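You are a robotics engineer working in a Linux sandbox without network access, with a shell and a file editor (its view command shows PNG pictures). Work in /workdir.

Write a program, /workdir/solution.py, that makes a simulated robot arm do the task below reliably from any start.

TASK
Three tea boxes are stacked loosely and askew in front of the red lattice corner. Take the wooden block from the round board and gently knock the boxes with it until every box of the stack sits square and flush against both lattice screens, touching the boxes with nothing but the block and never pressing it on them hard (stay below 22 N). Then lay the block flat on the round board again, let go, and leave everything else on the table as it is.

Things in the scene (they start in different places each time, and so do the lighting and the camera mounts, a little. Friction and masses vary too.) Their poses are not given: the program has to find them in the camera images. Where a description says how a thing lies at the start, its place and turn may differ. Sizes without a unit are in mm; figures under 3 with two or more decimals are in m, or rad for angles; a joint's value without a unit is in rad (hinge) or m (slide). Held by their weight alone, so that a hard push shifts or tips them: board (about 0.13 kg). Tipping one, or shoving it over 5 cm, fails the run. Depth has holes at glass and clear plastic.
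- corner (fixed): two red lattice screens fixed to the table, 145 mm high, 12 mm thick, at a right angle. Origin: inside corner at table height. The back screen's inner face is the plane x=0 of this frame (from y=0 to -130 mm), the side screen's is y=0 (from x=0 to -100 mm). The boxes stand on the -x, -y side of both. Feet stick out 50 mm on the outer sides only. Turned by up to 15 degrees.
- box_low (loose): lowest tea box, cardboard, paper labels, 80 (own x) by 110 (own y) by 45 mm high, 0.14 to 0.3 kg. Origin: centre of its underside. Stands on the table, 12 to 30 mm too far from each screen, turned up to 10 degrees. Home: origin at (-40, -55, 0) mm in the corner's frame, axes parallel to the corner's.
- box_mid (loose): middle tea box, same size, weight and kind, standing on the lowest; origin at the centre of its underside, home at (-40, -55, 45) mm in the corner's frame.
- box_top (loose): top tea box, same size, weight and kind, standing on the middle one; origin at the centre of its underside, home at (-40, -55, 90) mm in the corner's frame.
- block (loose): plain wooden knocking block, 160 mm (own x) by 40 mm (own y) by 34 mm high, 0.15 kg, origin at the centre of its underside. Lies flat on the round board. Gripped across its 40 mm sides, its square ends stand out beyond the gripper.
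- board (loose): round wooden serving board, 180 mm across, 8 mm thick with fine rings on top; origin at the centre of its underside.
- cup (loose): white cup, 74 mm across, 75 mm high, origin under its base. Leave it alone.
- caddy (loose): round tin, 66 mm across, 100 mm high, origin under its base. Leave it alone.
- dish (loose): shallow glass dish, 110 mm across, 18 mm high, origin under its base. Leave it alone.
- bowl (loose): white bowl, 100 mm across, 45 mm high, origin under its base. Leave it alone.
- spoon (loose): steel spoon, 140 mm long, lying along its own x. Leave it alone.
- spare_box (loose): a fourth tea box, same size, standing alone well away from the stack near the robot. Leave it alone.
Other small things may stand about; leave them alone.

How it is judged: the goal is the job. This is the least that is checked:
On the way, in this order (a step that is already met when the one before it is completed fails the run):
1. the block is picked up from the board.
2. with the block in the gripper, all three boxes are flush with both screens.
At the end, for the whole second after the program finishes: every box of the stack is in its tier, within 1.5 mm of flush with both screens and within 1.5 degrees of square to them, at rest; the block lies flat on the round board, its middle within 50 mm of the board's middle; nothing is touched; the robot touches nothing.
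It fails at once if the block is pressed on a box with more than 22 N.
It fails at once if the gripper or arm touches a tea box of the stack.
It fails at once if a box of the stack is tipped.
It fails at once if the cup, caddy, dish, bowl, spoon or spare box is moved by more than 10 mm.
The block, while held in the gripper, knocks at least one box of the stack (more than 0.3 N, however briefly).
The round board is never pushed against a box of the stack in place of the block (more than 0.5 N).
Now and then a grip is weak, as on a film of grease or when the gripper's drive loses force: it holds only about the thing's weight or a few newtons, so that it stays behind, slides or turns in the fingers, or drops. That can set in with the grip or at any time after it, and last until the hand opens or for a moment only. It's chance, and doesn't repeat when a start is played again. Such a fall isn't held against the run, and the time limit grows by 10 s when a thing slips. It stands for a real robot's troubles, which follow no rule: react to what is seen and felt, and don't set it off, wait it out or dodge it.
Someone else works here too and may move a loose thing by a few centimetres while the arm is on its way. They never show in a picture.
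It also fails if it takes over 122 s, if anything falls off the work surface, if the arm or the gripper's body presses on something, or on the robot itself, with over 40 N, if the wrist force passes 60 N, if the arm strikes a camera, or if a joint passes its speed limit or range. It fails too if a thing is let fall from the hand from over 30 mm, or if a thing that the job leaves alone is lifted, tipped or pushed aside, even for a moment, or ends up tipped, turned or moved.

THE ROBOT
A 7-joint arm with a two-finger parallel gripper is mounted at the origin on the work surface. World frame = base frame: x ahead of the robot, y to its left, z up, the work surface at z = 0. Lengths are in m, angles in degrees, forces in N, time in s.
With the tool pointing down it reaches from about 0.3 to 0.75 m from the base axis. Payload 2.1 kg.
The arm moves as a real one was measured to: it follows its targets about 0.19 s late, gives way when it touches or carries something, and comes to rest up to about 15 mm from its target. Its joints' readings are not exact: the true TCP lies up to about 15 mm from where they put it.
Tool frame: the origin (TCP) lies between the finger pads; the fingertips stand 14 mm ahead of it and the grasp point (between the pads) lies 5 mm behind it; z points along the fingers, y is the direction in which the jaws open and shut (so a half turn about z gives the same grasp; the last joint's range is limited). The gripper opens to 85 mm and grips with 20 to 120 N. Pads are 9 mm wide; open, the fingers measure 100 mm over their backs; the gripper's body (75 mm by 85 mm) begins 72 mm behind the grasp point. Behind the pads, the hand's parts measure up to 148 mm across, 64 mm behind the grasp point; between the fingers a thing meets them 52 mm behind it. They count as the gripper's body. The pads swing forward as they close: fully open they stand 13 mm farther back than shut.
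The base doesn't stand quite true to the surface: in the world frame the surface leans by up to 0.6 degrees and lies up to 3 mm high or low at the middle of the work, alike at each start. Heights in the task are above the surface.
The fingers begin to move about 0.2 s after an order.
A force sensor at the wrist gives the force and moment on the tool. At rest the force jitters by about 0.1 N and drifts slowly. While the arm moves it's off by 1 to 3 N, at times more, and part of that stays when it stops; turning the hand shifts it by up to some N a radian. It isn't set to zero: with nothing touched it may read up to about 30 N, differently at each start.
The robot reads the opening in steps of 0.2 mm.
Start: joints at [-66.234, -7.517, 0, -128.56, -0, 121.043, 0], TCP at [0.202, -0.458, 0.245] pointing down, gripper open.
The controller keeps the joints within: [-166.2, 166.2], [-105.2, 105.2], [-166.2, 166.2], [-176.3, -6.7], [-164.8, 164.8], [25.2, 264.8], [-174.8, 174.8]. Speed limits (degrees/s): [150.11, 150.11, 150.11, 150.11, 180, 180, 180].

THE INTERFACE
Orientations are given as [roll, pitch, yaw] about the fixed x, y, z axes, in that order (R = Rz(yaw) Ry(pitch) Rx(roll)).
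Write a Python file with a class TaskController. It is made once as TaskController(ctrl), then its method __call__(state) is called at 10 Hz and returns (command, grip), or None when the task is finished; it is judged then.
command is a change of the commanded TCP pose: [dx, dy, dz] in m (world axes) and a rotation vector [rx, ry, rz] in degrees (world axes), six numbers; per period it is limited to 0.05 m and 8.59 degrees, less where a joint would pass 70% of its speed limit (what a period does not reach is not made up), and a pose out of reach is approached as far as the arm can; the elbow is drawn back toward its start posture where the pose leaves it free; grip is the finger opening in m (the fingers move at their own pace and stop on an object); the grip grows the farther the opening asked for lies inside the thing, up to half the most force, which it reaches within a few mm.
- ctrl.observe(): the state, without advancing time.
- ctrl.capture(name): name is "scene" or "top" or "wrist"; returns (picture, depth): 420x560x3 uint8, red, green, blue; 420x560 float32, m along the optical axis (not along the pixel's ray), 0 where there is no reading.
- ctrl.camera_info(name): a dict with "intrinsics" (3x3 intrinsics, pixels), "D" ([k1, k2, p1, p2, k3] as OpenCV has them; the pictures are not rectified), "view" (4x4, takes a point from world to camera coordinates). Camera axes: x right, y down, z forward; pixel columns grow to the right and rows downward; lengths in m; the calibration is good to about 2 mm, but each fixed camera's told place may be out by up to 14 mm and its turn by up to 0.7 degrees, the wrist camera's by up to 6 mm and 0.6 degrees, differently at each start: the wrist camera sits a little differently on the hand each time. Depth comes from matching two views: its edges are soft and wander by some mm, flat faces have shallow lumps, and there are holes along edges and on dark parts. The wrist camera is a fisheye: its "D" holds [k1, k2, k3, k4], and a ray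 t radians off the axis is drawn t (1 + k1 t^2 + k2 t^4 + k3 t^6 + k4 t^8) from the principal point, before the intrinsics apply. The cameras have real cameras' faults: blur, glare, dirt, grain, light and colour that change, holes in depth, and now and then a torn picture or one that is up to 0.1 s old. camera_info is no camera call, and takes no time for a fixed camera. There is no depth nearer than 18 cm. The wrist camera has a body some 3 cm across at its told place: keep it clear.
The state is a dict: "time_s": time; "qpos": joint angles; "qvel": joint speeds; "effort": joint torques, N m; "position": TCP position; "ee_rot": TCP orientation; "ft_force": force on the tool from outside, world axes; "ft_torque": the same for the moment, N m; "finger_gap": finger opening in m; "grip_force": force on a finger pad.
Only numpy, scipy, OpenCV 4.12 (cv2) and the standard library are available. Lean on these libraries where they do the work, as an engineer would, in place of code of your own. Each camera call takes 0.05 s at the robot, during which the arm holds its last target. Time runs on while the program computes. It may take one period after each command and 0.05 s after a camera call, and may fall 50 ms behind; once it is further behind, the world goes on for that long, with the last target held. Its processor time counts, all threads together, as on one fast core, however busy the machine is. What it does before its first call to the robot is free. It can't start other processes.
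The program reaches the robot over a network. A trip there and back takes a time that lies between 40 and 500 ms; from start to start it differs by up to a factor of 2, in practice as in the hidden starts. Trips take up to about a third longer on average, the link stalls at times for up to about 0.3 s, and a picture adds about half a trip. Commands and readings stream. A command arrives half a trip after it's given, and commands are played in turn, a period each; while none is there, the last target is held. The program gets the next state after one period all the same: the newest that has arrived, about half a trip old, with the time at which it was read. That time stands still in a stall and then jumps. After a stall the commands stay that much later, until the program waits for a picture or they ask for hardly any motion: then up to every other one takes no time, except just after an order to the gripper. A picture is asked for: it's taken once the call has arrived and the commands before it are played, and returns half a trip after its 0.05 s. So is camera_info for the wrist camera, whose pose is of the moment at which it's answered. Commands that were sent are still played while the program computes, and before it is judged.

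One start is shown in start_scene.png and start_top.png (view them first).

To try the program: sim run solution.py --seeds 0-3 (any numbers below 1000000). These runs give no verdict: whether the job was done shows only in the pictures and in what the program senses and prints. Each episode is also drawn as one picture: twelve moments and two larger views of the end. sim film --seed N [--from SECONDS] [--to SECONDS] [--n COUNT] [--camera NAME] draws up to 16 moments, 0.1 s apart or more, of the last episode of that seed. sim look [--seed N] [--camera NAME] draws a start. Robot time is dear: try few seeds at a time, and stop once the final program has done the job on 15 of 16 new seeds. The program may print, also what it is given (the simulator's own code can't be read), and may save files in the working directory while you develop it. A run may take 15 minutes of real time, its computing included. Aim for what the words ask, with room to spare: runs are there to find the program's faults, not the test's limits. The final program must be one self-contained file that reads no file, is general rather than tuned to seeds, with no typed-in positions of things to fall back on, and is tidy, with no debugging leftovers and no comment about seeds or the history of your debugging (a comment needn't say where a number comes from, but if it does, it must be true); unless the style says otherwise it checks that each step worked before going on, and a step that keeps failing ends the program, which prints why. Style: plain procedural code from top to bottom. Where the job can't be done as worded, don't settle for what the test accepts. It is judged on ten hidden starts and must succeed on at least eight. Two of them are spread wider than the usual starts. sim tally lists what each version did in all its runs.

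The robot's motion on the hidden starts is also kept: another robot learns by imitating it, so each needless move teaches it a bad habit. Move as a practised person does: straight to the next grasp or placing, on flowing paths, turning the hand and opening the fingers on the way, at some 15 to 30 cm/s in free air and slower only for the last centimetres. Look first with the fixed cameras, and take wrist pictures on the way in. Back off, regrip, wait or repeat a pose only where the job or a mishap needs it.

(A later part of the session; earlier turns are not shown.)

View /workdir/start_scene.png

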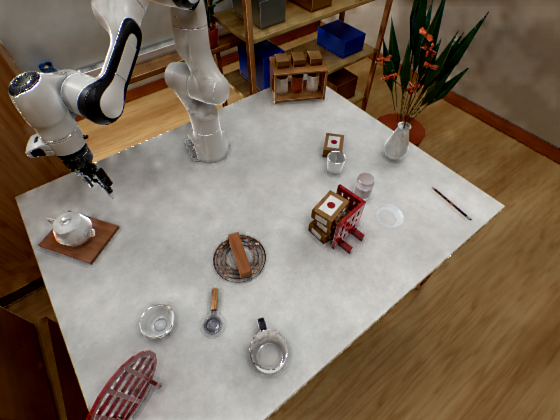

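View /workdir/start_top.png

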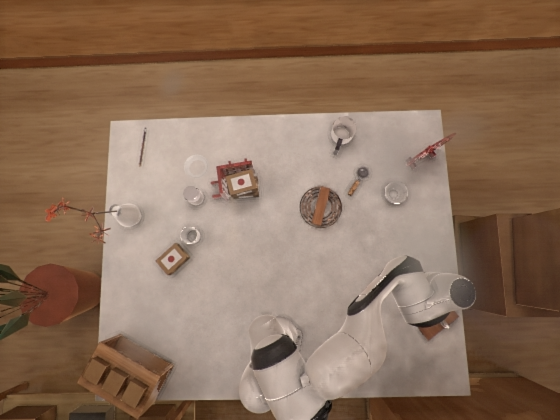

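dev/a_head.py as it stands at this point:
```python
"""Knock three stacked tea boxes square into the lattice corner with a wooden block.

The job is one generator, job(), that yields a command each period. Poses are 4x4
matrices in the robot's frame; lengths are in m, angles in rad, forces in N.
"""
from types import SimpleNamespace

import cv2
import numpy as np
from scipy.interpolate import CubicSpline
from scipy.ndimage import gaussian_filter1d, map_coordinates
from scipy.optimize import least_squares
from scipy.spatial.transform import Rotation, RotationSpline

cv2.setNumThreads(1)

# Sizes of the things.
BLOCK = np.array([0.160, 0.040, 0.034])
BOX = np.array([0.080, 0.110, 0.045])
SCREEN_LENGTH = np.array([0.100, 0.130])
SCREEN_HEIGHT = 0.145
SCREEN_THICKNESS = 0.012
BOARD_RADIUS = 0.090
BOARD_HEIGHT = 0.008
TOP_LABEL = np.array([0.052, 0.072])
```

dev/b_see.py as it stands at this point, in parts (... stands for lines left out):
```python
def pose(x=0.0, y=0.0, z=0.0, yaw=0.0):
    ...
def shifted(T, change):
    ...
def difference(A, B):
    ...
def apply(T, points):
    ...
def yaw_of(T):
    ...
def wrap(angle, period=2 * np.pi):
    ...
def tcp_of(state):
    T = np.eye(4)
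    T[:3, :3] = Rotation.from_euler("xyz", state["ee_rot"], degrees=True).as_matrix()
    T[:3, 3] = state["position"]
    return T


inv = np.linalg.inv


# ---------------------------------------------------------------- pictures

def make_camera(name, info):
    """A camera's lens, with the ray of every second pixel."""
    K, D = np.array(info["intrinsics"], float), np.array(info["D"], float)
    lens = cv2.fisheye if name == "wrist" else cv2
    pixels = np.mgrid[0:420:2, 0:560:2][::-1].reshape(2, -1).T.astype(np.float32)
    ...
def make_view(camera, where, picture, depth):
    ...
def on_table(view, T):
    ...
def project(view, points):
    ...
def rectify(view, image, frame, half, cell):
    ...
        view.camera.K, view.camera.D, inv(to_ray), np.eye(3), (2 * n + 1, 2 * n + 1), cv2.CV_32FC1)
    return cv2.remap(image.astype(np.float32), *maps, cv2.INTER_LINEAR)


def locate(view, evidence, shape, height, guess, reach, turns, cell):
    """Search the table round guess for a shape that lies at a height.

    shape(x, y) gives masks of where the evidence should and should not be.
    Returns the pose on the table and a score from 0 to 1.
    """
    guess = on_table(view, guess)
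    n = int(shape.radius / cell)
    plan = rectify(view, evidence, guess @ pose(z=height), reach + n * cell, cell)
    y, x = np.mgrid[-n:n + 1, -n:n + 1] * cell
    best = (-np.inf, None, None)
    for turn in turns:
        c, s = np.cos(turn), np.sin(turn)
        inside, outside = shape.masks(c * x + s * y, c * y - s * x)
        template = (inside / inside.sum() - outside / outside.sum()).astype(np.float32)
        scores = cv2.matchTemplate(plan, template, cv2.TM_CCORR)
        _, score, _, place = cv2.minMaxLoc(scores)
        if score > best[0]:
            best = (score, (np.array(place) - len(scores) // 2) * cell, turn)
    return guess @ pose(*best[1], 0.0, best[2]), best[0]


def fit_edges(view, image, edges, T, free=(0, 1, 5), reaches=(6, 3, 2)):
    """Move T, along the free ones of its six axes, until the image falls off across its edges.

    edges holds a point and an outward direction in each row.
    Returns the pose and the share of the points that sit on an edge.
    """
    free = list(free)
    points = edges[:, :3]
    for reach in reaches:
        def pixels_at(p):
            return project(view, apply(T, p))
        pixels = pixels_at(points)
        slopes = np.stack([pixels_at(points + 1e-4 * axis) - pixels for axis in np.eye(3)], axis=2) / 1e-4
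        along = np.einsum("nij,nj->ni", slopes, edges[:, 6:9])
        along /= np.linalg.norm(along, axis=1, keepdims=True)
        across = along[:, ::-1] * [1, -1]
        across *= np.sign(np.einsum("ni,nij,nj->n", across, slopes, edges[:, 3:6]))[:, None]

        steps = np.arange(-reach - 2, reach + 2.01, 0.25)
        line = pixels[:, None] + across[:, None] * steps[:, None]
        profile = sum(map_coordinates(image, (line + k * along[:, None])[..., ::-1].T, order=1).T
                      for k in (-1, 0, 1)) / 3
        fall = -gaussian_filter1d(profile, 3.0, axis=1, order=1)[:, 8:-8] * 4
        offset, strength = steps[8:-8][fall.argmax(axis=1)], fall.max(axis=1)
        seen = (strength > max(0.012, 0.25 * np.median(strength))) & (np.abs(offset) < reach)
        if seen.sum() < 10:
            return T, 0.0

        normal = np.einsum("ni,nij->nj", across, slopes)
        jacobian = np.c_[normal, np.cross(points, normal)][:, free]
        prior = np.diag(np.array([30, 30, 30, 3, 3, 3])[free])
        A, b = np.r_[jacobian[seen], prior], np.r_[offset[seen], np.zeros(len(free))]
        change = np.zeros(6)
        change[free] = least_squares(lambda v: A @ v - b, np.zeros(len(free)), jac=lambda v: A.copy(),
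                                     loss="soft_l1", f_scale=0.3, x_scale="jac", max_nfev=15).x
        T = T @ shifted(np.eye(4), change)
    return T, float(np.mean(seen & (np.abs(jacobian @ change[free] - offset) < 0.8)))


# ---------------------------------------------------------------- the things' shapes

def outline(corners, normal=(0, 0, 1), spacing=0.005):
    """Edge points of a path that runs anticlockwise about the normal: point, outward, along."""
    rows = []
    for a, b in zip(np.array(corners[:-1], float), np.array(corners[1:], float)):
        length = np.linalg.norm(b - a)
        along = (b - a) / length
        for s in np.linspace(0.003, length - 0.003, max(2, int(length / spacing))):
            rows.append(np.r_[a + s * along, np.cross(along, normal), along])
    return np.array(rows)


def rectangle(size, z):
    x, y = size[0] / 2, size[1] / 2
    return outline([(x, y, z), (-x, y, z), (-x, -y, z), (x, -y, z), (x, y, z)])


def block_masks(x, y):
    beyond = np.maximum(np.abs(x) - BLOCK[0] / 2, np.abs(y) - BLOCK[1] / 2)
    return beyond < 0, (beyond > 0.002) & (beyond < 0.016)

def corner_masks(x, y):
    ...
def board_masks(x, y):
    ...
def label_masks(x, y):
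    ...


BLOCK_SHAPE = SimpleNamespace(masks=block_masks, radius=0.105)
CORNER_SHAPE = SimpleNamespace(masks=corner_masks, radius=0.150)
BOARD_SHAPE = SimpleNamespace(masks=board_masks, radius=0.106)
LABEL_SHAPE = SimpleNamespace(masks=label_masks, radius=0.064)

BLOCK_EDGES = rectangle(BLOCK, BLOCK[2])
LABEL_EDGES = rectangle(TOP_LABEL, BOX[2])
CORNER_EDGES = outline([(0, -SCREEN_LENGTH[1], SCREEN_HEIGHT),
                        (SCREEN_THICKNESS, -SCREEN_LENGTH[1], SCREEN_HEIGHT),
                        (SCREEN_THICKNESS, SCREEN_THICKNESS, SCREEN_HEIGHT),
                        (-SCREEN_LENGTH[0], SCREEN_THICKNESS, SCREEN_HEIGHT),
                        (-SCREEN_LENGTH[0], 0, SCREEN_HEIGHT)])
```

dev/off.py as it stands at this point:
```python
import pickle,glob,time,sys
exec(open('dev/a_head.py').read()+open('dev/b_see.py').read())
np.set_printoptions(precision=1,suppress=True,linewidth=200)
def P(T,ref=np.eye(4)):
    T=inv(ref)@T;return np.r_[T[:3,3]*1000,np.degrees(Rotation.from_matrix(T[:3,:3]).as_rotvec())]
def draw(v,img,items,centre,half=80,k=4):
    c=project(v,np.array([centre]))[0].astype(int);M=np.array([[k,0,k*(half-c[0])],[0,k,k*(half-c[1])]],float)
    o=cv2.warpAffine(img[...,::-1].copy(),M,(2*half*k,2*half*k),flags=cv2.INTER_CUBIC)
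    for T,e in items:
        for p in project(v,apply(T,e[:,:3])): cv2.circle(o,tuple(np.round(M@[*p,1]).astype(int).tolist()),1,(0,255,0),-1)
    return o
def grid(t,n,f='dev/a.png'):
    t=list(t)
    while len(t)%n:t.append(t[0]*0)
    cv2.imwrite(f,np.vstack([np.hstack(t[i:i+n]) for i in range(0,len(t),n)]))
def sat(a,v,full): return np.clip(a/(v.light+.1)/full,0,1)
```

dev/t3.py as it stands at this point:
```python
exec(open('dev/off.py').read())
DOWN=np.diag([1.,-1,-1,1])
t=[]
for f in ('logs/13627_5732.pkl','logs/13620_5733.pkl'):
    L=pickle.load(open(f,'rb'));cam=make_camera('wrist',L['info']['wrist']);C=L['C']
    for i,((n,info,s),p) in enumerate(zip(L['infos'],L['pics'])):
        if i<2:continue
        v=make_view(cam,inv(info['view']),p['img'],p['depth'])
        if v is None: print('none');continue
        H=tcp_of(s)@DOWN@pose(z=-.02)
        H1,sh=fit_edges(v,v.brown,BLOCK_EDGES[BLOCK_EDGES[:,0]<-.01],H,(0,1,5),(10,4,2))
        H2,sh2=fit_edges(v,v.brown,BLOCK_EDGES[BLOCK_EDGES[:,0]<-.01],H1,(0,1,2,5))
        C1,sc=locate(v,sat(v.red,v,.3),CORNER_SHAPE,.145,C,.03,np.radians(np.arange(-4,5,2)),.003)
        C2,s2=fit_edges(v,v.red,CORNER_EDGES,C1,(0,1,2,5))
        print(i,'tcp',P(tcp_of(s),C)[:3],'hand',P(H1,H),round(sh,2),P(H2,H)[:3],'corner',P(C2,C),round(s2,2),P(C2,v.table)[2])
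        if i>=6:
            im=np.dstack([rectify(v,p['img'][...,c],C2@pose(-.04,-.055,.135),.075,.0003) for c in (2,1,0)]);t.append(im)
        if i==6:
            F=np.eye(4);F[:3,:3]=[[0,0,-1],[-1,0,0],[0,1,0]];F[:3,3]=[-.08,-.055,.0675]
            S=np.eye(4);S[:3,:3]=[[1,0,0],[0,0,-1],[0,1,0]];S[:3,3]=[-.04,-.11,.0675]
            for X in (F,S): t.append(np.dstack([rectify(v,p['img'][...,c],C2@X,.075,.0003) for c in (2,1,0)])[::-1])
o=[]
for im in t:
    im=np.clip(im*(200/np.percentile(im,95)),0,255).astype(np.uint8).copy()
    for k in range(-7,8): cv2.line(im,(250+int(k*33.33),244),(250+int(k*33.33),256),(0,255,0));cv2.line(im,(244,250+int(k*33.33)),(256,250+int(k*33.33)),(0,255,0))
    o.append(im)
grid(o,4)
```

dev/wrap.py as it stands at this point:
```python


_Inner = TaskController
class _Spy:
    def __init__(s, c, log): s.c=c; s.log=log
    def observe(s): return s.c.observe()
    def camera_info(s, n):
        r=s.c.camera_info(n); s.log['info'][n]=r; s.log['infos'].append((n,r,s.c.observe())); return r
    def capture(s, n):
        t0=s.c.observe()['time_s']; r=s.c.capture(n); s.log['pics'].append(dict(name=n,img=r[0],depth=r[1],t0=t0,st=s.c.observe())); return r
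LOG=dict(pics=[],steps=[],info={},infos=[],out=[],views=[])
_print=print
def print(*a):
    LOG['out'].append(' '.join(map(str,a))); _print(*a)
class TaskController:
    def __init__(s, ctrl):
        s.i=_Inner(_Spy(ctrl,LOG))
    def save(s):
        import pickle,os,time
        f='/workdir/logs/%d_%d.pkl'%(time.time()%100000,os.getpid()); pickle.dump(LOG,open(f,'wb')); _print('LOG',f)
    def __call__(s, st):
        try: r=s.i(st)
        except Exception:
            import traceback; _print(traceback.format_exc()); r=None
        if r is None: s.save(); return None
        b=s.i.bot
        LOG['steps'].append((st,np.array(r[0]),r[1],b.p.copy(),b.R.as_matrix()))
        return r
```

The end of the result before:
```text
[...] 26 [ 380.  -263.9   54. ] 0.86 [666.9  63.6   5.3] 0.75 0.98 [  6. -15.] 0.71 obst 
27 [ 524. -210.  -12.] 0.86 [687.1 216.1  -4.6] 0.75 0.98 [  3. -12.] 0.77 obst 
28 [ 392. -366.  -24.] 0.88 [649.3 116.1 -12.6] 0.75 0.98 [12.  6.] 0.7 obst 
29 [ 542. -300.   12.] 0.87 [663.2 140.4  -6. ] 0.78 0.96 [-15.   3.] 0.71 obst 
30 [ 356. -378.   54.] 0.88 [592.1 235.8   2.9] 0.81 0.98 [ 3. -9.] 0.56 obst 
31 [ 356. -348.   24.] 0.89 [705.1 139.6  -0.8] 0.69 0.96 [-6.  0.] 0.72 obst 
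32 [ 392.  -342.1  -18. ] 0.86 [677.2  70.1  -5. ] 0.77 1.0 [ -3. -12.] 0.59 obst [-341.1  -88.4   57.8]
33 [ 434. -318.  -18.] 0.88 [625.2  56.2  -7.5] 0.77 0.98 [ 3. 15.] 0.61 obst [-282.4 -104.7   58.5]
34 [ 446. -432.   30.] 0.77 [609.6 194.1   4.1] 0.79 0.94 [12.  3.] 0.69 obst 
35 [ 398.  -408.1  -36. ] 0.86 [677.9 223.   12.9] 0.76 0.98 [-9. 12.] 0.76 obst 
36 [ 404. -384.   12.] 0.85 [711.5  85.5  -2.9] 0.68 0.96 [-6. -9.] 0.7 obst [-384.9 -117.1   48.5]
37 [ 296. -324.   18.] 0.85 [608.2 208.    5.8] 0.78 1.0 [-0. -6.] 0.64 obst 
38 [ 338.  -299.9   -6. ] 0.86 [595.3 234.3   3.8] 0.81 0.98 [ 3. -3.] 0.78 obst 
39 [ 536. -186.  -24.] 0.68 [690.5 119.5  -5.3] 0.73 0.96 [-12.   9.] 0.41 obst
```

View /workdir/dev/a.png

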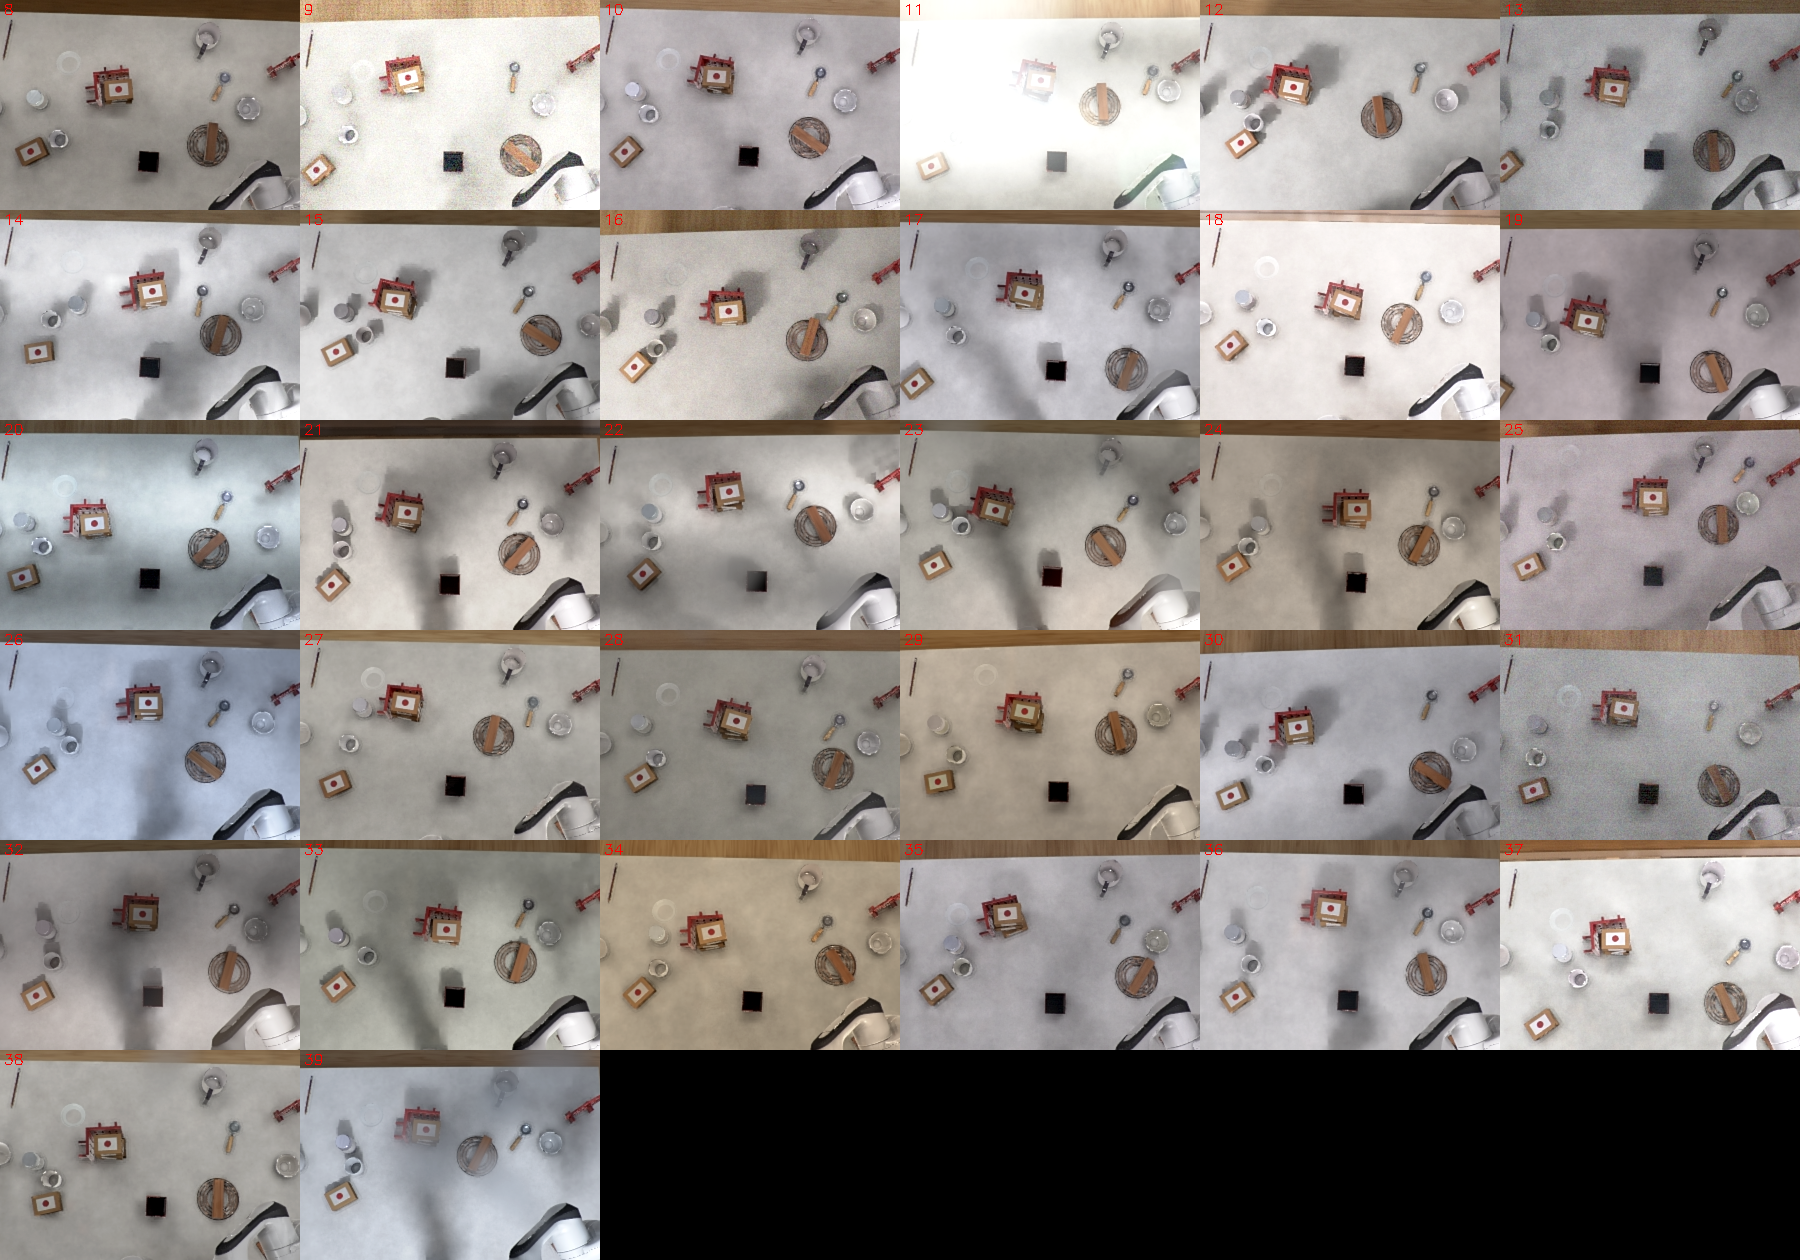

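```bash
cd /workdir; cat > dev/a_head.py <<'E'
"""Knock three stacked tea boxes square into the lattice corner with a wooden block.

The block is gripped at its middle and kept level. Its end is pressed on two tiers at a
time, first toward the side screen and then toward the back screen, and the wrist camera
checks every tier before the block goes back on its board.

The job is one generator, job(), that yields a command each period. Poses are 4x4
matrices in the robot's frame; lengths are in m, angles in rad, forces in N.
"""
from types import SimpleNamespace

import cv2
import numpy as np
from numpy.linalg import inv, norm
from scipy.ndimage import gaussian_filter1d, map_coordinates
from scipy.optimize import least_squares
from scipy.spatial.transform import Rotation

cv2.setNumThreads(1)

# The things.
BLOCK = np.array([0.160, 0.040, 0.034])
BOX = np.array([0.080, 0.110, 0.045])
TOP_LABEL = np.array([0.050, 0.075])
FRONT_LABEL = np.array([0.060, 0.027])
LABEL_THICKNESS = 0.0005
SCREEN_LENGTH = np.array([0.100, 0.130])
SCREEN_HEIGHT = 0.145
SCREEN_THICKNESS = 0.012
BOARD_RADIUS = 0.090
BOARD_HEIGHT = 0.008

# The arm.
PERIOD = 0.1
SPEED = 0.26                   # in free air
TURN_SPEED = np.radians(70)
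STIFFNESS = 450.0              # N per m that the target leads the hand
DRAG = 0.004                   # lead that the joints' friction takes up
FLEX = 0.0005                  # m per N by which the reading runs ahead of the loaded hand
SAG = 0.005                    # under the block's weight
OPEN, RELEASE, SHUT, EMPTY = 0.085, 0.070, 0.015, 0.025
DOWN = np.diag([1.0, -1.0, -1.0, 1.0])

# The job. A push is named by the corner's axis along which it goes.
FRONT, SIDE = 0, 1
LOW, HIGH = (0, 1), (1, 2)     # the tiers that the block's end covers in one push
GRASP_HEIGHT = 0.020           # of the TCP above the block's underside
PUSH_FORCE, FIRM_FORCE = 11.0, 14.0
USUAL_GAP, WIDEST_GAP = 0.021, 0.042
FLUSH, SQUARE = 0.0010, np.radians(1.1)
LAST_PUSH_TIME = 92.0


class Failure(Exception):
    """A step keeps failing."""


class Slipped(Exception):
    """The block has shifted in the fingers or left them."""

E
python3 - <<'E'
s=open('/workdir/dev/b_see.py').read()
s=s.replace('''

inv = np.linalg.inv
''','').replace('np.linalg.norm','norm')
s=s.replace("Returns the pose and the share of the points that sit on an edge.","Returns the pose and, for each point, whether it sits on an edge.")
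s=s.replace("edges holds a point and an outward direction in each row.","edges holds a point, an outward and a lengthwise direction in each row.")
s=s.replace("return T, 0.0","return T, np.zeros(len(edges), bool)").replace("return T, float(np.mean(seen & (np.abs(jacobian @ change[free] - offset) < 0.8)))","return T, seen & (np.abs(jacobian @ change[free] - offset) < 0.8)")
s=s.replace("shape(x, y) gives","shape.masks(x, y) gives")
s=s.replace('''def rectangle(size, z):
    x, y = size[0] / 2, size[1] / 2
    return outline([(x, y, z), (-x, y, z), (-x, -y, z), (x, -y, z), (x, y, z)])
''','''def rectangle(size, frame):
    """Edge points of a rectangle about the origin of the frame's xy plane."""
    corners = np.array([(1, 1, 0), (-1, 1, 0), (-1, -1, 0), (1, -1, 0), (1, 1, 0)]) * [*size[:2], 0] / 2
    return outline(apply(frame, corners), frame[:3, 2])
''').replace("spacing=0.005","spacing=0.004")
s=s.replace('''BLOCK_EDGES = rectangle(BLOCK, BLOCK[2])
LABEL_EDGES = rectangle(TOP_LABEL, BOX[2])
''','''BLOCK_EDGES = rectangle(BLOCK, pose(z=BLOCK[2]))
HELD_EDGES = BLOCK_EDGES[(BLOCK_EDGES[:, 0] < 0.045) & (np.abs(BLOCK_EDGES[:, 0]) > 0.012)]
TOP_LABEL_EDGES = rectangle(TOP_LABEL, pose(z=BOX[2] + LABEL_THICKNESS))
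FRONT_LABEL_EDGES = rectangle(FRONT_LABEL, shifted(pose(-BOX[0] / 2 - LABEL_THICKNESS, 0, BOX[2] / 2, np.pi / 2),
                                                   [0, 0, 0, 0, -np.pi / 2, 0]))
''')
s+='''
# ---------------------------------------------------------------- finding the things

def share(view, colour, full):
    """How strongly each pixel has a colour, from 0 to 1, whatever its brightness."""
    return np.clip(colour / (view.light + 0.1) / full, 0, 1)


def find_block(view, guess, reach, cell):
    """The block's pose and how sure it is."""
    other = (view.height < 0.018) | (view.height > 0.060)
    evidence = share(view, view.brown, 0.25) * ~other
    if cell > 0.004:
        evidence *= np.isfinite(view.height)
    block, score = locate(view, evidence, BLOCK_SHAPE, BOARD_HEIGHT + BLOCK[2], guess, reach,
                          np.radians(np.arange(-90, 90, 5)), cell)

    # It lies on the board, unless it was dropped: then it may be on the table or on the board's rim.
    x, y, z = apply(inv(block) @ view.table, view.points.reshape(-1, 3)).T
    top = (np.abs(x) < 0.065) & (np.abs(y) < 0.012) & (z > 0.02) & (z < 0.065)
    base, slope = BOARD_HEIGHT, 0.0
    if top.sum() > 80 and np.ptp(x[top]) > 0.09:
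        slope, height = np.polyfit(x[top], z[top], 1)
        base, slope = height - BLOCK[2], slope if abs(slope) > 0.03 else 0.0
    block = block @ shifted(pose(z=base), [0, 0, 0, 0, -slope, 0])
    fitted, on_edge = fit_edges(view, view.brown, BLOCK_EDGES, block, reaches=(4, 2))
    return (fitted if on_edge.mean() > 0.5 else block), score


def find_board(view, guess, reach):
    evidence = np.maximum(np.clip((1 - view.light) / 0.4, 0, 1), share(view, view.brown, 0.25))
    return locate(view, evidence, BOARD_SHAPE, BOARD_HEIGHT, guess, reach, [0.0], 0.003)


def find_corner(view, guess, reach, turn, cell, free=(0, 1, 5)):
    """The corner's pose and the share of its outline that is seen there."""
    other = (view.height < 0.06) | (view.height > 0.18)
    turns = np.radians(np.arange(-turn, turn + 1, 3))
    corner, _ = locate(view, share(view, view.red, 0.3) * ~other, CORNER_SHAPE, SCREEN_HEIGHT,
                       guess, reach, turns, cell)
    corner, on_edge = fit_edges(view, view.red, CORNER_EDGES, corner, free, reaches=(4, 3, 2))
    return corner, on_edge.mean()


def measure_box(view, corner, tier):
    """A box's gaps to the back and side screen and its turn, from its label; NaN if that isn't seen."""
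    home = corner @ pose(-BOX[0] / 2, -BOX[1] / 2, tier * BOX[2])
    if tier == 2:
        height = (inv(view.table) @ home)[2, 3]
        box, _ = locate(view, share(view, view.brown, 0.3), LABEL_SHAPE, height + BOX[2],
                        home @ pose(-0.02, -0.02), 0.036, np.radians(np.arange(-18, 19, 3)), 0.002)
        box, on_edge = fit_edges(view, -view.brown, TOP_LABEL_EDGES, box @ pose(z=height), reaches=(4, 3, 2))
    else:
        box, on_edge = fit_edges(view, -view.brown, FRONT_LABEL_EDGES, home, reaches=(5, 3, 2))
    off = inv(home) @ box
    return np.array([-off[0, 3], -off[1, 3], yaw_of(off)]) if on_edge.mean() > 0.55 else np.full(3, np.nan)


def measure_hold(view, tcp, hold):
    """How far the block has slid along itself in the fingers; NaN if it has tilted or isn't seen."""
    expected = tcp @ hold
    block, on_edge = fit_edges(view, view.brown, HELD_EDGES, expected, (0, 1, 2, 4, 5), reaches=(14, 6, 3, 2))
    change = difference(inv(expected) @ block, np.eye(4))
    end_seen = on_edge[HELD_EDGES[:, 3] < -0.5].mean() > 0.5
    print('  hold', (change[:3] * 1000).round(1), np.degrees(change[3:]).round(1), on_edge.mean().round(2), end_seen)  # DEV
    if not end_seen or on_edge.mean() < 0.4 or abs(change[4]) > np.radians(5):
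        return np.nan
    return (apply(inv(expected) @ block, [-BLOCK[0] / 2, 0, BLOCK[2]]))[0] + BLOCK[0] / 2


def find_obstacles(view, corner, ignore):
    """Points of other things, in the corner's frame, leaving out what is round the pose to ignore."""
    points = view.points[(view.points[..., 2] > 0.022) & (view.points[..., 2] < 0.20)]
    points = apply(inv(corner) @ view.table, points)
    stack = (np.abs(points[:, 0] + 0.04) < 0.115) & (np.abs(points[:, 1] + 0.055) < 0.13)
    ignored = norm(points - (inv(corner) @ ignore)[:3, 3], axis=1) < 0.11
    return points[~stack & ~ignored]

'''
open('/workdir/dev/b_see.py','w').write(s)
E
cat > dev/c_job.py <<'E'

# ---------------------------------------------------------------- moving

def step(bot, target):
    """Command a pose for one period."""
    command = difference(target, bot.target)
    command /= max(1.0, norm(command[:3]) / 0.04, norm(command[3:]) / np.radians(8))
    bot.target = shifted(bot.target, command)
    bot.state = yield np.r_[command[:3], np.degrees(command[3:])], bot.grip
    if bot.hold is not None and bot.state["finger_gap"] < EMPTY:
        bot.hold = None
        raise Slipped("the block has left the fingers")


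def wait(bot, periods):
    for _ in range(periods):
        yield from step(bot, bot.target)


def glide(bot, poses, last_speed=SPEED):
    """Move through the poses with the corners rounded off; the last leg has a speed of its own."""
    start = bot.target
    lift = [0, 0, 0.0 if bot.hold is None else SAG, 0, 0, 0]
    knots = np.array([np.zeros(6)] + [difference(T, start) + lift for T in poses])
    legs = np.diff(knots, axis=0)
    speeds = np.r_[np.full(len(legs) - 1, SPEED), last_speed]
    times = np.r_[0, np.cumsum(np.maximum(norm(legs[:, :3], axis=1) / speeds,
                                          norm(legs[:, 3:], axis=1) / TURN_SPEED) + 1e-6)]
    ticks = np.arange(-3, np.ceil(times[-1] / PERIOD) + 5) * PERIOD
    for column in [np.array([np.convolve(np.interp(ticks, times, k), [1 / 9, 2 / 9, 3 / 9, 2 / 9, 1 / 9], "valid")
                             for k in knots.T]).T]:
        for change in column[1:]:
            yield from step(bot, shifted(start, change))


def press(bot, axis, stroke, force, speed, slant=np.zeros(3), tilt=np.zeros(3)):
    """Advance along the axis until something holds against the force, or to the end of the stroke.

    The arm is a soft spring, so the force is bounded by how far the target leads the hand,
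    however late the readings are. The hand drifts sideways by slant per m of its way, and
    is turned by tilt per N to make up for its giving way. stroke() gives the length of the
    way and is asked again, with True, each time that is used up; it returns None to stop there.
    Returns how far the hand got and whether it was held up.
    """
    start = bot.target
    line = shifted(start, [0, 0, -SAG, 0, 0, 0])
    travel, trim, forces = 0.0, np.zeros(6), []
    for _ in range(bot.lag):
        travel = min(travel + speed * PERIOD, 0.015)
        yield from step(bot, shifted(start, np.r_[(axis + slant) * travel, 0, 0, 0]))
        forces.append(bot.state["ft_force"])
    rest = np.mean(forces[-2:], axis=0)

    lead, limit, trail, read_at, idle = force / STIFFNESS + DRAG, stroke(False), [], None, 0
    for _ in range(150):
        if bot.state["time_s"] != read_at:
            read_at = bot.state["time_s"]
            error = difference(tcp_of(bot.state), line)
            read = error[:3] @ axis
            load = max(0.0, (rest - bot.state["ft_force"]) @ axis)
            trail.append(read - FLEX * load)
            still = len(trail) > 3 and trail[-1] - trail[-4] < 0.0008
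            if still and load > 0.75 * force or load > force + 3:
                return trail[-1], True
            if still and travel > read + lead - 0.001:
                lead = min(lead + 0.001, 1.4 * force / STIFFNESS + DRAG)
            at_limit = travel > limit + load / STIFFNESS + DRAG - 0.001
            idle = idle + 1 if at_limit and (still or trail[-1] > limit - 0.002) else 0
            if idle > 2:
                limit, idle = stroke(True), 0
                if limit is None:
                    break
            error[:3] -= (axis + slant) * read
            trim = np.clip(trim - 0.08 * error, -TRIM_RANGE, TRIM_RANGE)
            travel = min(travel + speed * PERIOD, read + lead, limit + load / STIFFNESS + DRAG)
        drift = slant * min(travel, max(read, 0.0) + 0.02)
        yield from step(bot, shifted(start, np.r_[axis * travel + drift, tilt * load] + trim))
    return trail[-1], False


TRIM_RANGE = np.array([0.012, 0.012, 0.012, 0.04, 0.04, 0.04])


def look(bot, name="wrist"):
    """A view from a camera; the wrist camera's pose comes from the arm's reading."""
    camera = bot.cameras[name]
    for _ in range(3):
        picture, depth = bot.ctrl.capture(name)
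        bot.state = bot.ctrl.observe()
        where = tcp_of(bot.state) @ bot.mount if name == "wrist" else camera.pose
        view = make_view(camera, where, picture, depth)
        if view is not None:
            return view
    raise Failure(f"the {name} camera doesn't show the table")


def raised(T, height):
    """T, moved straight up if it is lower than the height."""
    return shifted(T, [0, 0, max(0.0, height - T[2, 3]), 0, 0, 0])


def hand_over(T, height, yaw=0.0):
    return T @ pose(z=height, yaw=yaw) @ DOWN


# ---------------------------------------------------------------- the steps of the job

def survey(bot):
    """Find the block, its board, the corner and what stands about, with the fixed cameras."""
    middle = pose(0.5, 0.0)
    best_block = best_corner = 0.0
    for name in ("top", "scene", "top"):
        view = look(bot, name)
        block, block_score = find_block(view, middle, 0.55, 0.006)
        corner, corner_score = find_corner(view, middle, 0.45, 27, 0.005)
        if block_score > best_block:
            best_block, bot.block = block_score, block
            bot.board, _ = find_board(view, block, 0.06)
        if corner_score > best_corner:
            best_corner, bot.corner = corner_score, corner
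            bot.obstacles = find_obstacles(view, corner, block)
        if best_block > 0.55 and best_corner > 0.7:
            break
    if best_block < 0.3 or best_corner < 0.4:
        raise Failure("the fixed cameras don't show the block and the corner")
    # A fixed camera's idea of the table's height and lean is worse than the robot's own.
    bot.block, bot.board, bot.corner = (pose(T[0, 3], T[1, 3], 0.0, yaw_of(T))
                                        for T in (bot.block, bot.board, bot.corner))


def search_block(bot):
    """Open the hand, rise and find the block after it has been dropped."""
    bot.grip = OPEN
    yield from glide(bot, [raised(bot.target, 0.22)])
    yield from wait(bot, 2)
    block, score = find_block(look(bot), bot.target, 0.20, 0.004)
    for name in ("scene", "top"):
        if score < 0.55:
            block, score = find_block(look(bot, name), pose(0.5, 0.0), 0.55, 0.006)
    if score < 0.55:
        raise Failure("the dropped block is nowhere to be seen")
    bot.block = block


def grasp_frame(bot, block):
    """The block's frame, turned end for end if that suits the wrist, and where along it to grip."""
    if abs(wrap(yaw_of(block) - np.radians(-75))) > np.pi / 2:
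        block = block @ pose(yaw=np.pi)
    stack = np.mgrid[-BOX[0] - 0.035:0.015:0.005, -BOX[1] - 0.035:0.015:0.005, 0:1].reshape(3, -1).T
    x, y, _ = apply(inv(block) @ bot.corner, stack).T
    for along in (0.0, 0.012, -0.012, 0.03, -0.03, 0.05, -0.05):
        if not np.any((np.abs(x - along) < 0.048) & (np.abs(y) < 0.082)):
            return block, along
    raise Failure("the block lies too near the stack to be gripped")


def pick_block(bot):
    """Come down on the block, with a wrist picture on the way, and grip it."""
    bot.grip = OPEN
    for attempt in range(5):
        block, along = grasp_frame(bot, bot.block)
        near_stack = norm((inv(bot.corner) @ block)[:2, 3] + BOX[:2] / 2) < 0.22
        hover = hand_over(block @ pose(along), 0.18 if near_stack else 0.105)
        far = norm(hover[:2, 3] - bot.target[:2, 3]) > 0.12
        yield from glide(bot, [shifted(hover, np.r_[0.25 * (bot.target - hover)[:2, 3], 0.06, 0, 0, 0]
                                       + np.r_[0, 0, 0, 0.1 * difference(bot.target, hover)[3:]]), hover]
                         if far else [hover])
        yield from wait(bot, 2)
        view = look(bot)
        found, score = find_block(view, block, 0.10, 0.003)
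        print('  block', (found[:3, 3] * 1000).round(1), round(score, 2), 'moved', ((found - block)[:2, 3] * 1000).round(), 't', bot.state['time_s'])  # DEV
        if score < 0.5:
            if attempt:
                yield from search_block(bot)
            continue
        bot.block = found
        block, along = grasp_frame(bot, found)
        grasp = hand_over(block @ pose(along), GRASP_HEIGHT)
        change = difference(grasp, hover)
        if norm(change[:2]) > 0.07 or abs(change[5]) > 0.6:
            continue

        rest = bot.state["ft_force"][2]
        above = hand_over(block @ pose(along), 0.12 if near_stack else 0.062)
        yield from glide(bot, [above, hand_over(block @ pose(along), GRASP_HEIGHT + 0.015), grasp], 0.07)
        if (yield from arrive(bot, grasp, rest)) and (yield from close_fingers(bot)):
            hold = inv(tcp_of(bot.state)) @ block
            pitch = np.arctan2(hold[2, 0], hold[0, 0])
            bot.hold = shifted(pose(hold[0, 3], 0, hold[2, 3]) @ DOWN, [0, 0, 0, 0, -pitch, 0])
            bot.hold_checked = False
            print('  grasp', (hold[:3, 3] * 1000).round(1), np.degrees(pitch).round(1), bot.state['finger_gap'], 't', bot.state['time_s'])  # DEV
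            return
        print("The grasp missed; looking again.")
        bot.grip = OPEN
        yield from wait(bot, 4)
        yield from glide(bot, [above])
    raise Failure("the block could not be gripped")


def arrive(bot, grasp, rest):
    """Wait until the hand is at the grasp, nudging it there; False if it has come down on something."""
    for tick in range(bot.lag + 15):
        error = difference(inv(grasp) @ tcp_of(bot.state), np.eye(4))
        if bot.state["ft_force"][2] - rest > 5.0:
            return False
        if np.all(np.abs(error[:3]) < [0.008, 0.008, 0.005]):
            return True
        nudge = 0.1 * difference(grasp, tcp_of(bot.state)) if tick >= bot.lag else np.zeros(6)
        yield from step(bot, shifted(bot.target, nudge))
    return False


def close_fingers(bot):
    """Close the fingers; True if they stop on something as wide as the block."""
    bot.grip = SHUT
    for _ in range(bot.lag + 12):
        before = bot.state
        yield from wait(bot, 1)
        gap = bot.state["finger_gap"]
        stopped = bot.state["time_s"] > before["time_s"] and abs(gap - before["finger_gap"]) < 0.001
        if gap < EMPTY:
            return False
        if gap < BLOCK[1] + 0.003 and (stopped or bot.state["grip_force"] > 30):
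            return True
    return False


def check_hold(bot, view):
    """See that the block still sits in the fingers as it was gripped."""
    slide = measure_hold(view, tcp_of(bot.state), bot.hold)
    if not abs(slide) < (0.004 if bot.hold_checked else 0.012):
        slide = measure_hold(look(bot), tcp_of(bot.state), bot.hold)
    if not abs(slide) < (0.004 if bot.hold_checked else 0.012) or abs(bot.hold[0, 3] + slide) > 0.018:
        raise Slipped("the block is out of place in the fingers")
    bot.hold, bot.hold_checked = bot.hold @ pose(slide), True


def viewpoint(bot, first):
    """Where the hand passes for a picture of the stack: above the side lane, or between the two lanes."""
    if first:
        return hand_over(bot.corner @ pose(-0.075, -0.275), 0.165, -np.pi / 2)
    return hand_over(bot.corner @ pose(-0.200, -0.200), 0.135, -np.pi / 4)


def inspect(bot, tiers):
    """Place the corner anew, check the grip and measure the boxes of the given tiers."""
    yield from wait(bot, 2)
    for attempt in range(3):
        view = look(bot)
        corner, seen = find_corner(view, bot.corner, 0.06, 9, 0.003, free=(0, 1, 2, 5))
        if seen > 0.6:
            break
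        yield from glide(bot, [shifted(bot.target, [-0.015, -0.015, 0.015, 0, 0, 0.1])])
        yield from wait(bot, 2)
    else:
        raise Failure("the wrist camera doesn't show the corner")
    print('  corner', (difference(corner, bot.corner)[:3] * 1000).round(1), np.degrees(difference(corner, bot.corner)[3:]).round(1), seen.round(2), 't', bot.state['time_s'])  # DEV
    bot.corner = corner
    bot.obstacles = np.r_[bot.obstacles, find_obstacles(view, corner, tcp_of(bot.state))]
    boxes = np.array([measure_box(view, corner, tier) for tier in tiers])
    print('  boxes', (boxes * [1000, 1000, 57.3]).round(2).tolist())  # DEV
    check_hold(bot, view)
    return boxes


def block_in_lane(axis, tiers, gap, across, skew):
    """The block's pose in the corner's frame when its leading end is a gap short of the boxes' home.

    across is where on the boxes' face it bears. With a skew it bears on an upright edge,
    and its tail is swung toward the open side of the stack.
    """
    hand = 1 if axis == FRONT else -1
    place = np.roll([-BOX[axis] - gap, across], axis)
    nose = pose(*place, tiers[1] * BOX[2] + 0.001, axis * np.pi / 2 + hand * skew)
    return nose @ pose(-BLOCK[0] / 2, hand * np.sign(skew) * BLOCK[1] / 2, -BLOCK[2] / 2, axis * np.pi)


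def free_skew(bot, axis, gap, across):
    """The least skew at which the block's tail keeps clear of other things."""
    for margin in (0.014, 0.005):
        for skew in np.radians([0, 15, -12, 25, -20, 35]):
            hits = 0
            for along in (gap, gap / 2, 0.0):
                x, y, z = apply(inv(block_in_lane(axis, LOW, along, across, skew)), bot.obstacles).T
                hits += np.sum((np.abs(x) < BLOCK[0] / 2 + margin) & (np.abs(y) < BLOCK[1] / 2 + margin + 0.004)
                               & (z > -0.005))
            if hits < 3:
                return skew
    raise Failure("there is no room for the block in front of the stack")


def hop_height(bot, T):
    """How high the TCP must be near a pose for the block to pass over other things."""
    place = (inv(bot.corner) @ T)[:2, 3]
    heights = np.sort(bot.obstacles[norm(bot.obstacles[:, :2] - place, axis=1) < 0.13, 2])
    return bot.corner[2, 3] + (heights[-3] + GRASP_HEIGHT + 0.03 if len(heights) > 3 else 0.0)


def knock(bot, axis, pushes, force):
    """Push the boxes against one screen, two tiers at a time, and leave for the next picture."""
    def hand_at(tiers, gap, across, skew):
        return bot.corner @ block_in_lane(axis, tiers, gap, across, skew) @ inv(bot.hold)

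    forward, toward_screen = bot.corner[:3, axis], bot.corner[:3, 1 - axis]
    # The hand dips its nose under load, the more so when it pushes away from the robot's base.
    outward = forward[:2] @ bot.corner[:2, 3] / norm(bot.corner[:2, 3])
    tilt = np.cross(forward, bot.corner[:3, 2]) * np.radians(0.08 + 0.11 * outward ** 2)
    slant = 0.10

    way, skew = [], None
    for tiers in pushes:
        widest = np.nan_to_num(bot.gaps[:, axis], nan=WIDEST_GAP)
        gap = max(widest.max(), 0.006) + 0.013
        aside = np.nan_to_num(bot.gaps[list(tiers), 1 - axis], nan=USUAL_GAP).mean()
        across = -BOX[1 - axis] / 2 - aside - 0.002 - slant * gap
        if skew is None:
            skew = free_skew(bot, axis, gap, across)
            start = hand_at(tiers, gap, across, skew)
            way = [raised(start, hop_height(bot, start))]
        else:
            way = [hand_at(last, gap, across, skew)]
        yield from glide(bot, way + [hand_at(tiers, gap, across, skew)], 0.15)

        # Should the block slide back in the fingers, the hand must stop short of the top box.
        clearance = (0.036 if tiers == LOW else 0.052) - widest[2]
        strokes = iter(gap + min(0.012, clearance) + np.array([0.0, 0.010, 0.020]))

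        def stroke(used_up):
            if used_up:
                print('  stroke used up')  # DEV
                check_hold(bot, look(bot))
            return next(strokes, None)

        bot.way_out = [hand_at(tiers, gap, across, skew)]
        done, held = yield from press(bot, forward, stroke, force, 0.045, slant * toward_screen, tilt)
        print('  push', axis, tiers, 'skew', np.degrees(skew).round(), 'gap', round(gap * 1000), 'past', round((done - gap) * 1000, 1), held, 't', bot.state['time_s'])  # DEV
        if not held:
            raise Slipped("the block met no resistance at the screen")
        if done > gap - 0.010:
            bot.gaps[list(tiers), axis] = 0.0
        last = tiers

    out = hand_at(last, 0.025, across, skew)
    way, bot.way_out = [out, raised(out, hop_height(bot, out))], []
    yield from glide(bot, way + [viewpoint(bot, False)])


def plan_pushes(axis, tiers):
    """The pushes that reach the given tiers.

    From the side the top goes first, so that nothing overhangs the hand afterwards. From
    the front, where the stack is narrow and tips more easily, the bottom goes first.
    """
    pushes = [LOW] * (0 in tiers or (1 in tiers and 2 not in tiers)) + [HIGH] * (2 in tiers)
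    return axis, pushes if axis == FRONT else pushes[::-1]


def square_stack(bot):
    """Knock the boxes home and go on until the picture shows every tier flush."""
    first = bool(bot.plan) and bot.plan[0][0] == SIDE
    goal = viewpoint(bot, first)
    lift = shifted(bot.target, [0, 0, 0.04, 0, 0, 0])
    onward = raised(shifted(lift, 0.25 * difference(goal, lift)), 0.125)
    if norm((inv(bot.corner) @ lift)[:2, 3] + BOX[:2] / 2) < 0.22:
        lift = onward = raised(lift, 0.19)
    yield from glide(bot, [lift, onward, goal])

    while True:
        if bot.plan:
            top = (yield from inspect(bot, [2]))[0]
            bot.gaps[2] = top[:2]
        else:
            boxes = yield from inspect(bot, [0, 1, 2])
            bot.gaps = boxes[:, :2].copy()
            off = ~(boxes[:, :2] < FLUSH)
            off[:, FRONT] |= np.abs(boxes[:, 2]) > SQUARE
            if not off.any():
                print("All three boxes are flush and square.")
                return
            print("Not flush yet; gaps to the back and side screen in mm:", np.round(bot.gaps * 1000, 1).tolist())
            bot.rounds += 1
            if bot.rounds > 3 or bot.state["time_s"] > LAST_PUSH_TIME:
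                print("Giving up: the boxes could not be seen to sit flush.")
                return
            bot.plan = [plan_pushes(axis, np.flatnonzero(off[:, axis]))
                        for axis in (SIDE, FRONT) if off[:, axis].any()]
        yield from knock(bot, *bot.plan[0], FIRM_FORCE if bot.rounds else PUSH_FORCE)
        bot.plan.pop(0)


def lay_down(bot, trusted):
    """Lay the block on the board and let go. If its hold isn't trusted, feel for the board from higher up."""
    yaw = np.clip(yaw_of(bot.target), np.radians(-120), np.radians(-30))

    def hand_at(height):
        return bot.board @ pose(z=BOARD_HEIGHT + height, yaw=yaw - yaw_of(bot.board)) @ inv(bot.hold)

    way, bot.way_out = bot.way_out, []
    leave = way[-1] if way else bot.target
    yield from glide(bot, way + [raised(leave, 0.13), hand_at(0.09)])
    yield from wait(bot, 2)
    for _ in range(2):
        view = look(bot)
        board, score = find_board(view, bot.board, 0.08)
        print('  board', ((board - bot.board)[:3, 3] * 1000).round(), round(score, 2), 't', bot.state['time_s'])  # DEV
        if score > 0.25:
            bot.board = board
            break
    else:
        raise Failure("the wrist camera doesn't show the board")
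    trusted = trusted and abs(measure_hold(view, tcp_of(bot.state), bot.hold)) < 0.01

    height = 0.014 if trusted else 0.05
    yield from glide(bot, [hand_at(height + 0.02), hand_at(height)], 0.12)
    strokes = iter([height + 0.012])
    done, held = yield from press(bot, -bot.board[:3, 2], lambda used_up: next(strokes, None),
                                  4.0 if trusted else 7.0, 0.04)
    print('  down', round((done - height) * 1000, 1), held, 't', bot.state['time_s'])  # DEV
    resting = tcp_of(bot.state)
    bot.block, bot.hold = resting @ bot.hold, None
    bot.grip = RELEASE
    yield from step(bot, shifted(bot.target, [0, 0, resting[2, 3] - bot.target[2, 3], 0, 0, 0]))
    for _ in range(bot.lag + 15):
        if bot.state["finger_gap"] > BLOCK[1] + 0.004:
            return
        yield from wait(bot, 1)
    raise Failure("the fingers don't open")


def block_is_home(bot):
    """Lift the hand away and see that the block lies on the middle of the board."""
    yield from glide(bot, [shifted(bot.target, [0, 0, 0.10, 0, 0, 0])])
    view = look(bot)
    block, score = find_block(view, bot.block, 0.08, 0.003)
    board, board_score = find_board(view, bot.board, 0.05)
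    off = norm((block - board)[:2, 3])
    print('  home', round(off * 1000), round(score, 2), round(board_score, 2), 't', bot.state['time_s'])  # DEV
    if score > 0.5:
        bot.block, bot.board = block, board
    return score > 0.5 and off < 0.035


def job(bot):
    asked = bot.state["time_s"]
    wrist = bot.ctrl.camera_info("wrist")
    bot.mount = inv(tcp_of(bot.state)) @ inv(wrist["view"])
    bot.cameras = {name: make_camera(name, bot.ctrl.camera_info(name)) for name in ("top", "scene")}
    bot.cameras["wrist"] = make_camera("wrist", wrist)
    trip = bot.ctrl.observe()["time_s"] - asked
    bot.lag = int(np.clip(round((trip + 0.3) / PERIOD), 5, 9))  # periods until a command shows in the readings
    print('  trip', trip, bot.lag)  # DEV
    survey(bot)

    squared = False
    for _ in range(6):
        try:
            if bot.hold is None:
                yield from pick_block(bot)
            else:
                yield from lay_down(bot, trusted=False)
                yield from pick_block(bot)
            if not squared:
                yield from square_stack(bot)
                squared = True
            else:
                yield from glide(bot, [raised(bot.target, 0.06)])
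            yield from lay_down(bot, trusted=True)
            if (yield from block_is_home(bot)):
                print("The block is back on its board.")
                return
            print("The block isn't on the middle of the board; picking it up again.")
        except Slipped as slip:
            print(f"At {bot.state['time_s']:.1f} s {slip}; gripping it anew.")
            if bot.hold is None:
                way, bot.way_out = bot.way_out, []
                if way:
                    yield from glide(bot, way)
                yield from search_block(bot)
    raise Failure("the block keeps slipping or missing its place")


class TaskController:
    def __init__(self, ctrl):
        self.bot = SimpleNamespace(
            ctrl=ctrl, grip=OPEN,
            hold=None,                       # the block's pose in the tool frame while it is held
            gaps=np.full((3, 2), np.nan),    # of each tier to the back and side screen, where known
            plan=[plan_pushes(SIDE, (0, 1, 2)), plan_pushes(FRONT, (0, 1, 2))],
            rounds=0,                        # of pushes added after a check
            way_out=[])                      # poses that back the hand away from the stack
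        self.steps = None

    def __call__(self, state):
        try:
            if self.steps is None:
                self.bot.state, self.bot.target = state, tcp_of(state)
                self.steps = job(self.bot)
                return next(self.steps)
            return self.steps.send(state)
        except StopIteration:
            return None
        except Failure as failure:
            print("Stopping:", failure)
            return None
E
sed -i "s/b.p.copy(),b.R.as_matrix()))/b.target.copy(),getattr(b,'corner',None),b.hold))/" dev/wrap.py
cat > dev/build.sh <<'E'
cd /workdir; cat dev/a_head.py dev/b_see.py dev/c_job.py > dev/full.py; grep -v '# DEV$' dev/full.py > solution.py; cat dev/full.py dev/wrap.py > dev/p.py
E
cat > dev/off2.py <<'E'
exec(open('/workdir/dev/off.py').read().replace("open('dev/a_head.py').read()+open('dev/b_see.py').read()","open('dev/full.py').read()"))
E
sh dev/build.sh; cat > dev/t5.py <<'E'
exec(open('dev/off2.py').read())
for f in ('logs/13627_5732.pkl','logs/13620_5733.pkl'):
    L=pickle.load(open(f,'rb'));cam=make_camera('wrist',L['info']['wrist']);C=L['C']
    for i,((n,info,s),p) in enumerate(zip(L['infos'],L['pics'])):
        if i<1:continue
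        t0=time.time();v=make_view(cam,inv(info['view']),p['img'],p['depth'])
        if i==1: b,sc=find_block(v,tcp_of(s),.1,.003);print(P(b,v.table),sc,find_board(v,b,.08)[1],time.time()-t0);continue
        print(measure_hold(v,tcp_of(s),pose(0,0,.022)@DOWN))
        if i in(3,4):continue
        c,sc=find_corner(v,C,.06,9,.003,(0,1,2,5));print(i,sc,[(measure_box(v,c,k)*[1000,1000,57]).round(2).tolist() for k in range(3)],time.time()-t0)
        o=find_obstacles(v,c,tcp_of(s));m=(o[:,0]<-.2)&(o[:,0]>-.45)&(abs(o[:,1]+.1)<.15)
        if m.sum():print(np.percentile(o[m],[3,97],axis=0)*1000)
E
python3 dev/t5.py
```

```text
[ 385.2 -232.8    8.3   -0.    -0.    20.9] 0.8800934553146362 0.5731583833694458 0.07333779335021973
  hold [ 3.  -3.2 -1.4] [-0.   0.5 -0.4] 0.83 True
0.0033081922454128443
2 0.9855072463768116 [[nan, nan, nan], [nan, nan, nan], [23.8, 16.46, -0.78]] 0.07021212577819824
  hold [ 5.9 -2.5  0.1] [-0.  -1.2  0. ] 0.87 True
0.00518690773592323
  hold [ 4.2 -3.6 -3.4] [-0.   1.6 -1.1] 0.82 True
0.005172151999653721
  hold [ 3.4 -2.7 -1. ] [-0.  -0.2 -0.4] 0.87 True
0.003358578998056444
5 0.9710144927536232 [[nan, nan, nan], [nan, nan, nan], [23.06, 0.93, 0.26]] 0.0741567611694336
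  hold [ 2.8 -2.9 -1.7] [-0.   1.  -0.6] 0.85 True
0.003370503911862638
6 1.0 [[-0.35, 0.54, 0.02], [-0.2, 0.29, 0.55], [0.36, 0.65, -0.06]] 0.07073521614074707
  hold [ 2.7 -3.3 -1.8] [-0.   1.1 -0.5] 0.87 True
0.0034214761378248693
7 1.0 [[nan, nan, nan], [nan, nan, nan], [-0.03, 0.72, 0.35]] 0.07241606712341309
[ 496.3 -344.4    7.8   -0.    -0.     1.9] 0.926790714263916 0.6125378012657166 0.06331944465637207
  hold [ 0.6  0.7 -5.1] [ 0.   4.6 -0.5] 0.8 True
0.0036047291307355345
2 0.9710144927536232 [[nan, nan, nan], [nan, nan, nan], [21.96, 18.26, 2.51]] 0.04659080505371094
  hold [10.   1.8 -3.2] [ 0.   1.6 -0.2] 0.75 False
nan
  hold [ 4.7  1.5 -4.2] [ 0.   2.9 -0.5] 0.88 True
0.006509442145203215
  hold [ 1.2  1.  -6.1] [ 0.   4.7 -1.2] 0.88 True
0.004217143317877856
5 1.0 [[nan, nan, nan], [nan, nan, nan], [22.8, 0.26, 0.33]] 0.049368858337402344
  hold [ 1.6  1.  -6.4] [ 0.   4.2 -1.1] 0.87 True
0.004290978764004125
6 1.0 [[-0.43, 1.03, -0.34], [-0.26, 0.34, 0.64], [0.26, 0.54, 0.01]] 0.04855751991271973
  hold [ 0.5  0.4 -8.2] [ 0.   5.9 -1.5] 0.78 True
nan
7 1.0 [[nan, nan, nan], [3.03, -83.45, 1.0], [-0.14, 0.45, 0.06]] 0.05021977424621582
```

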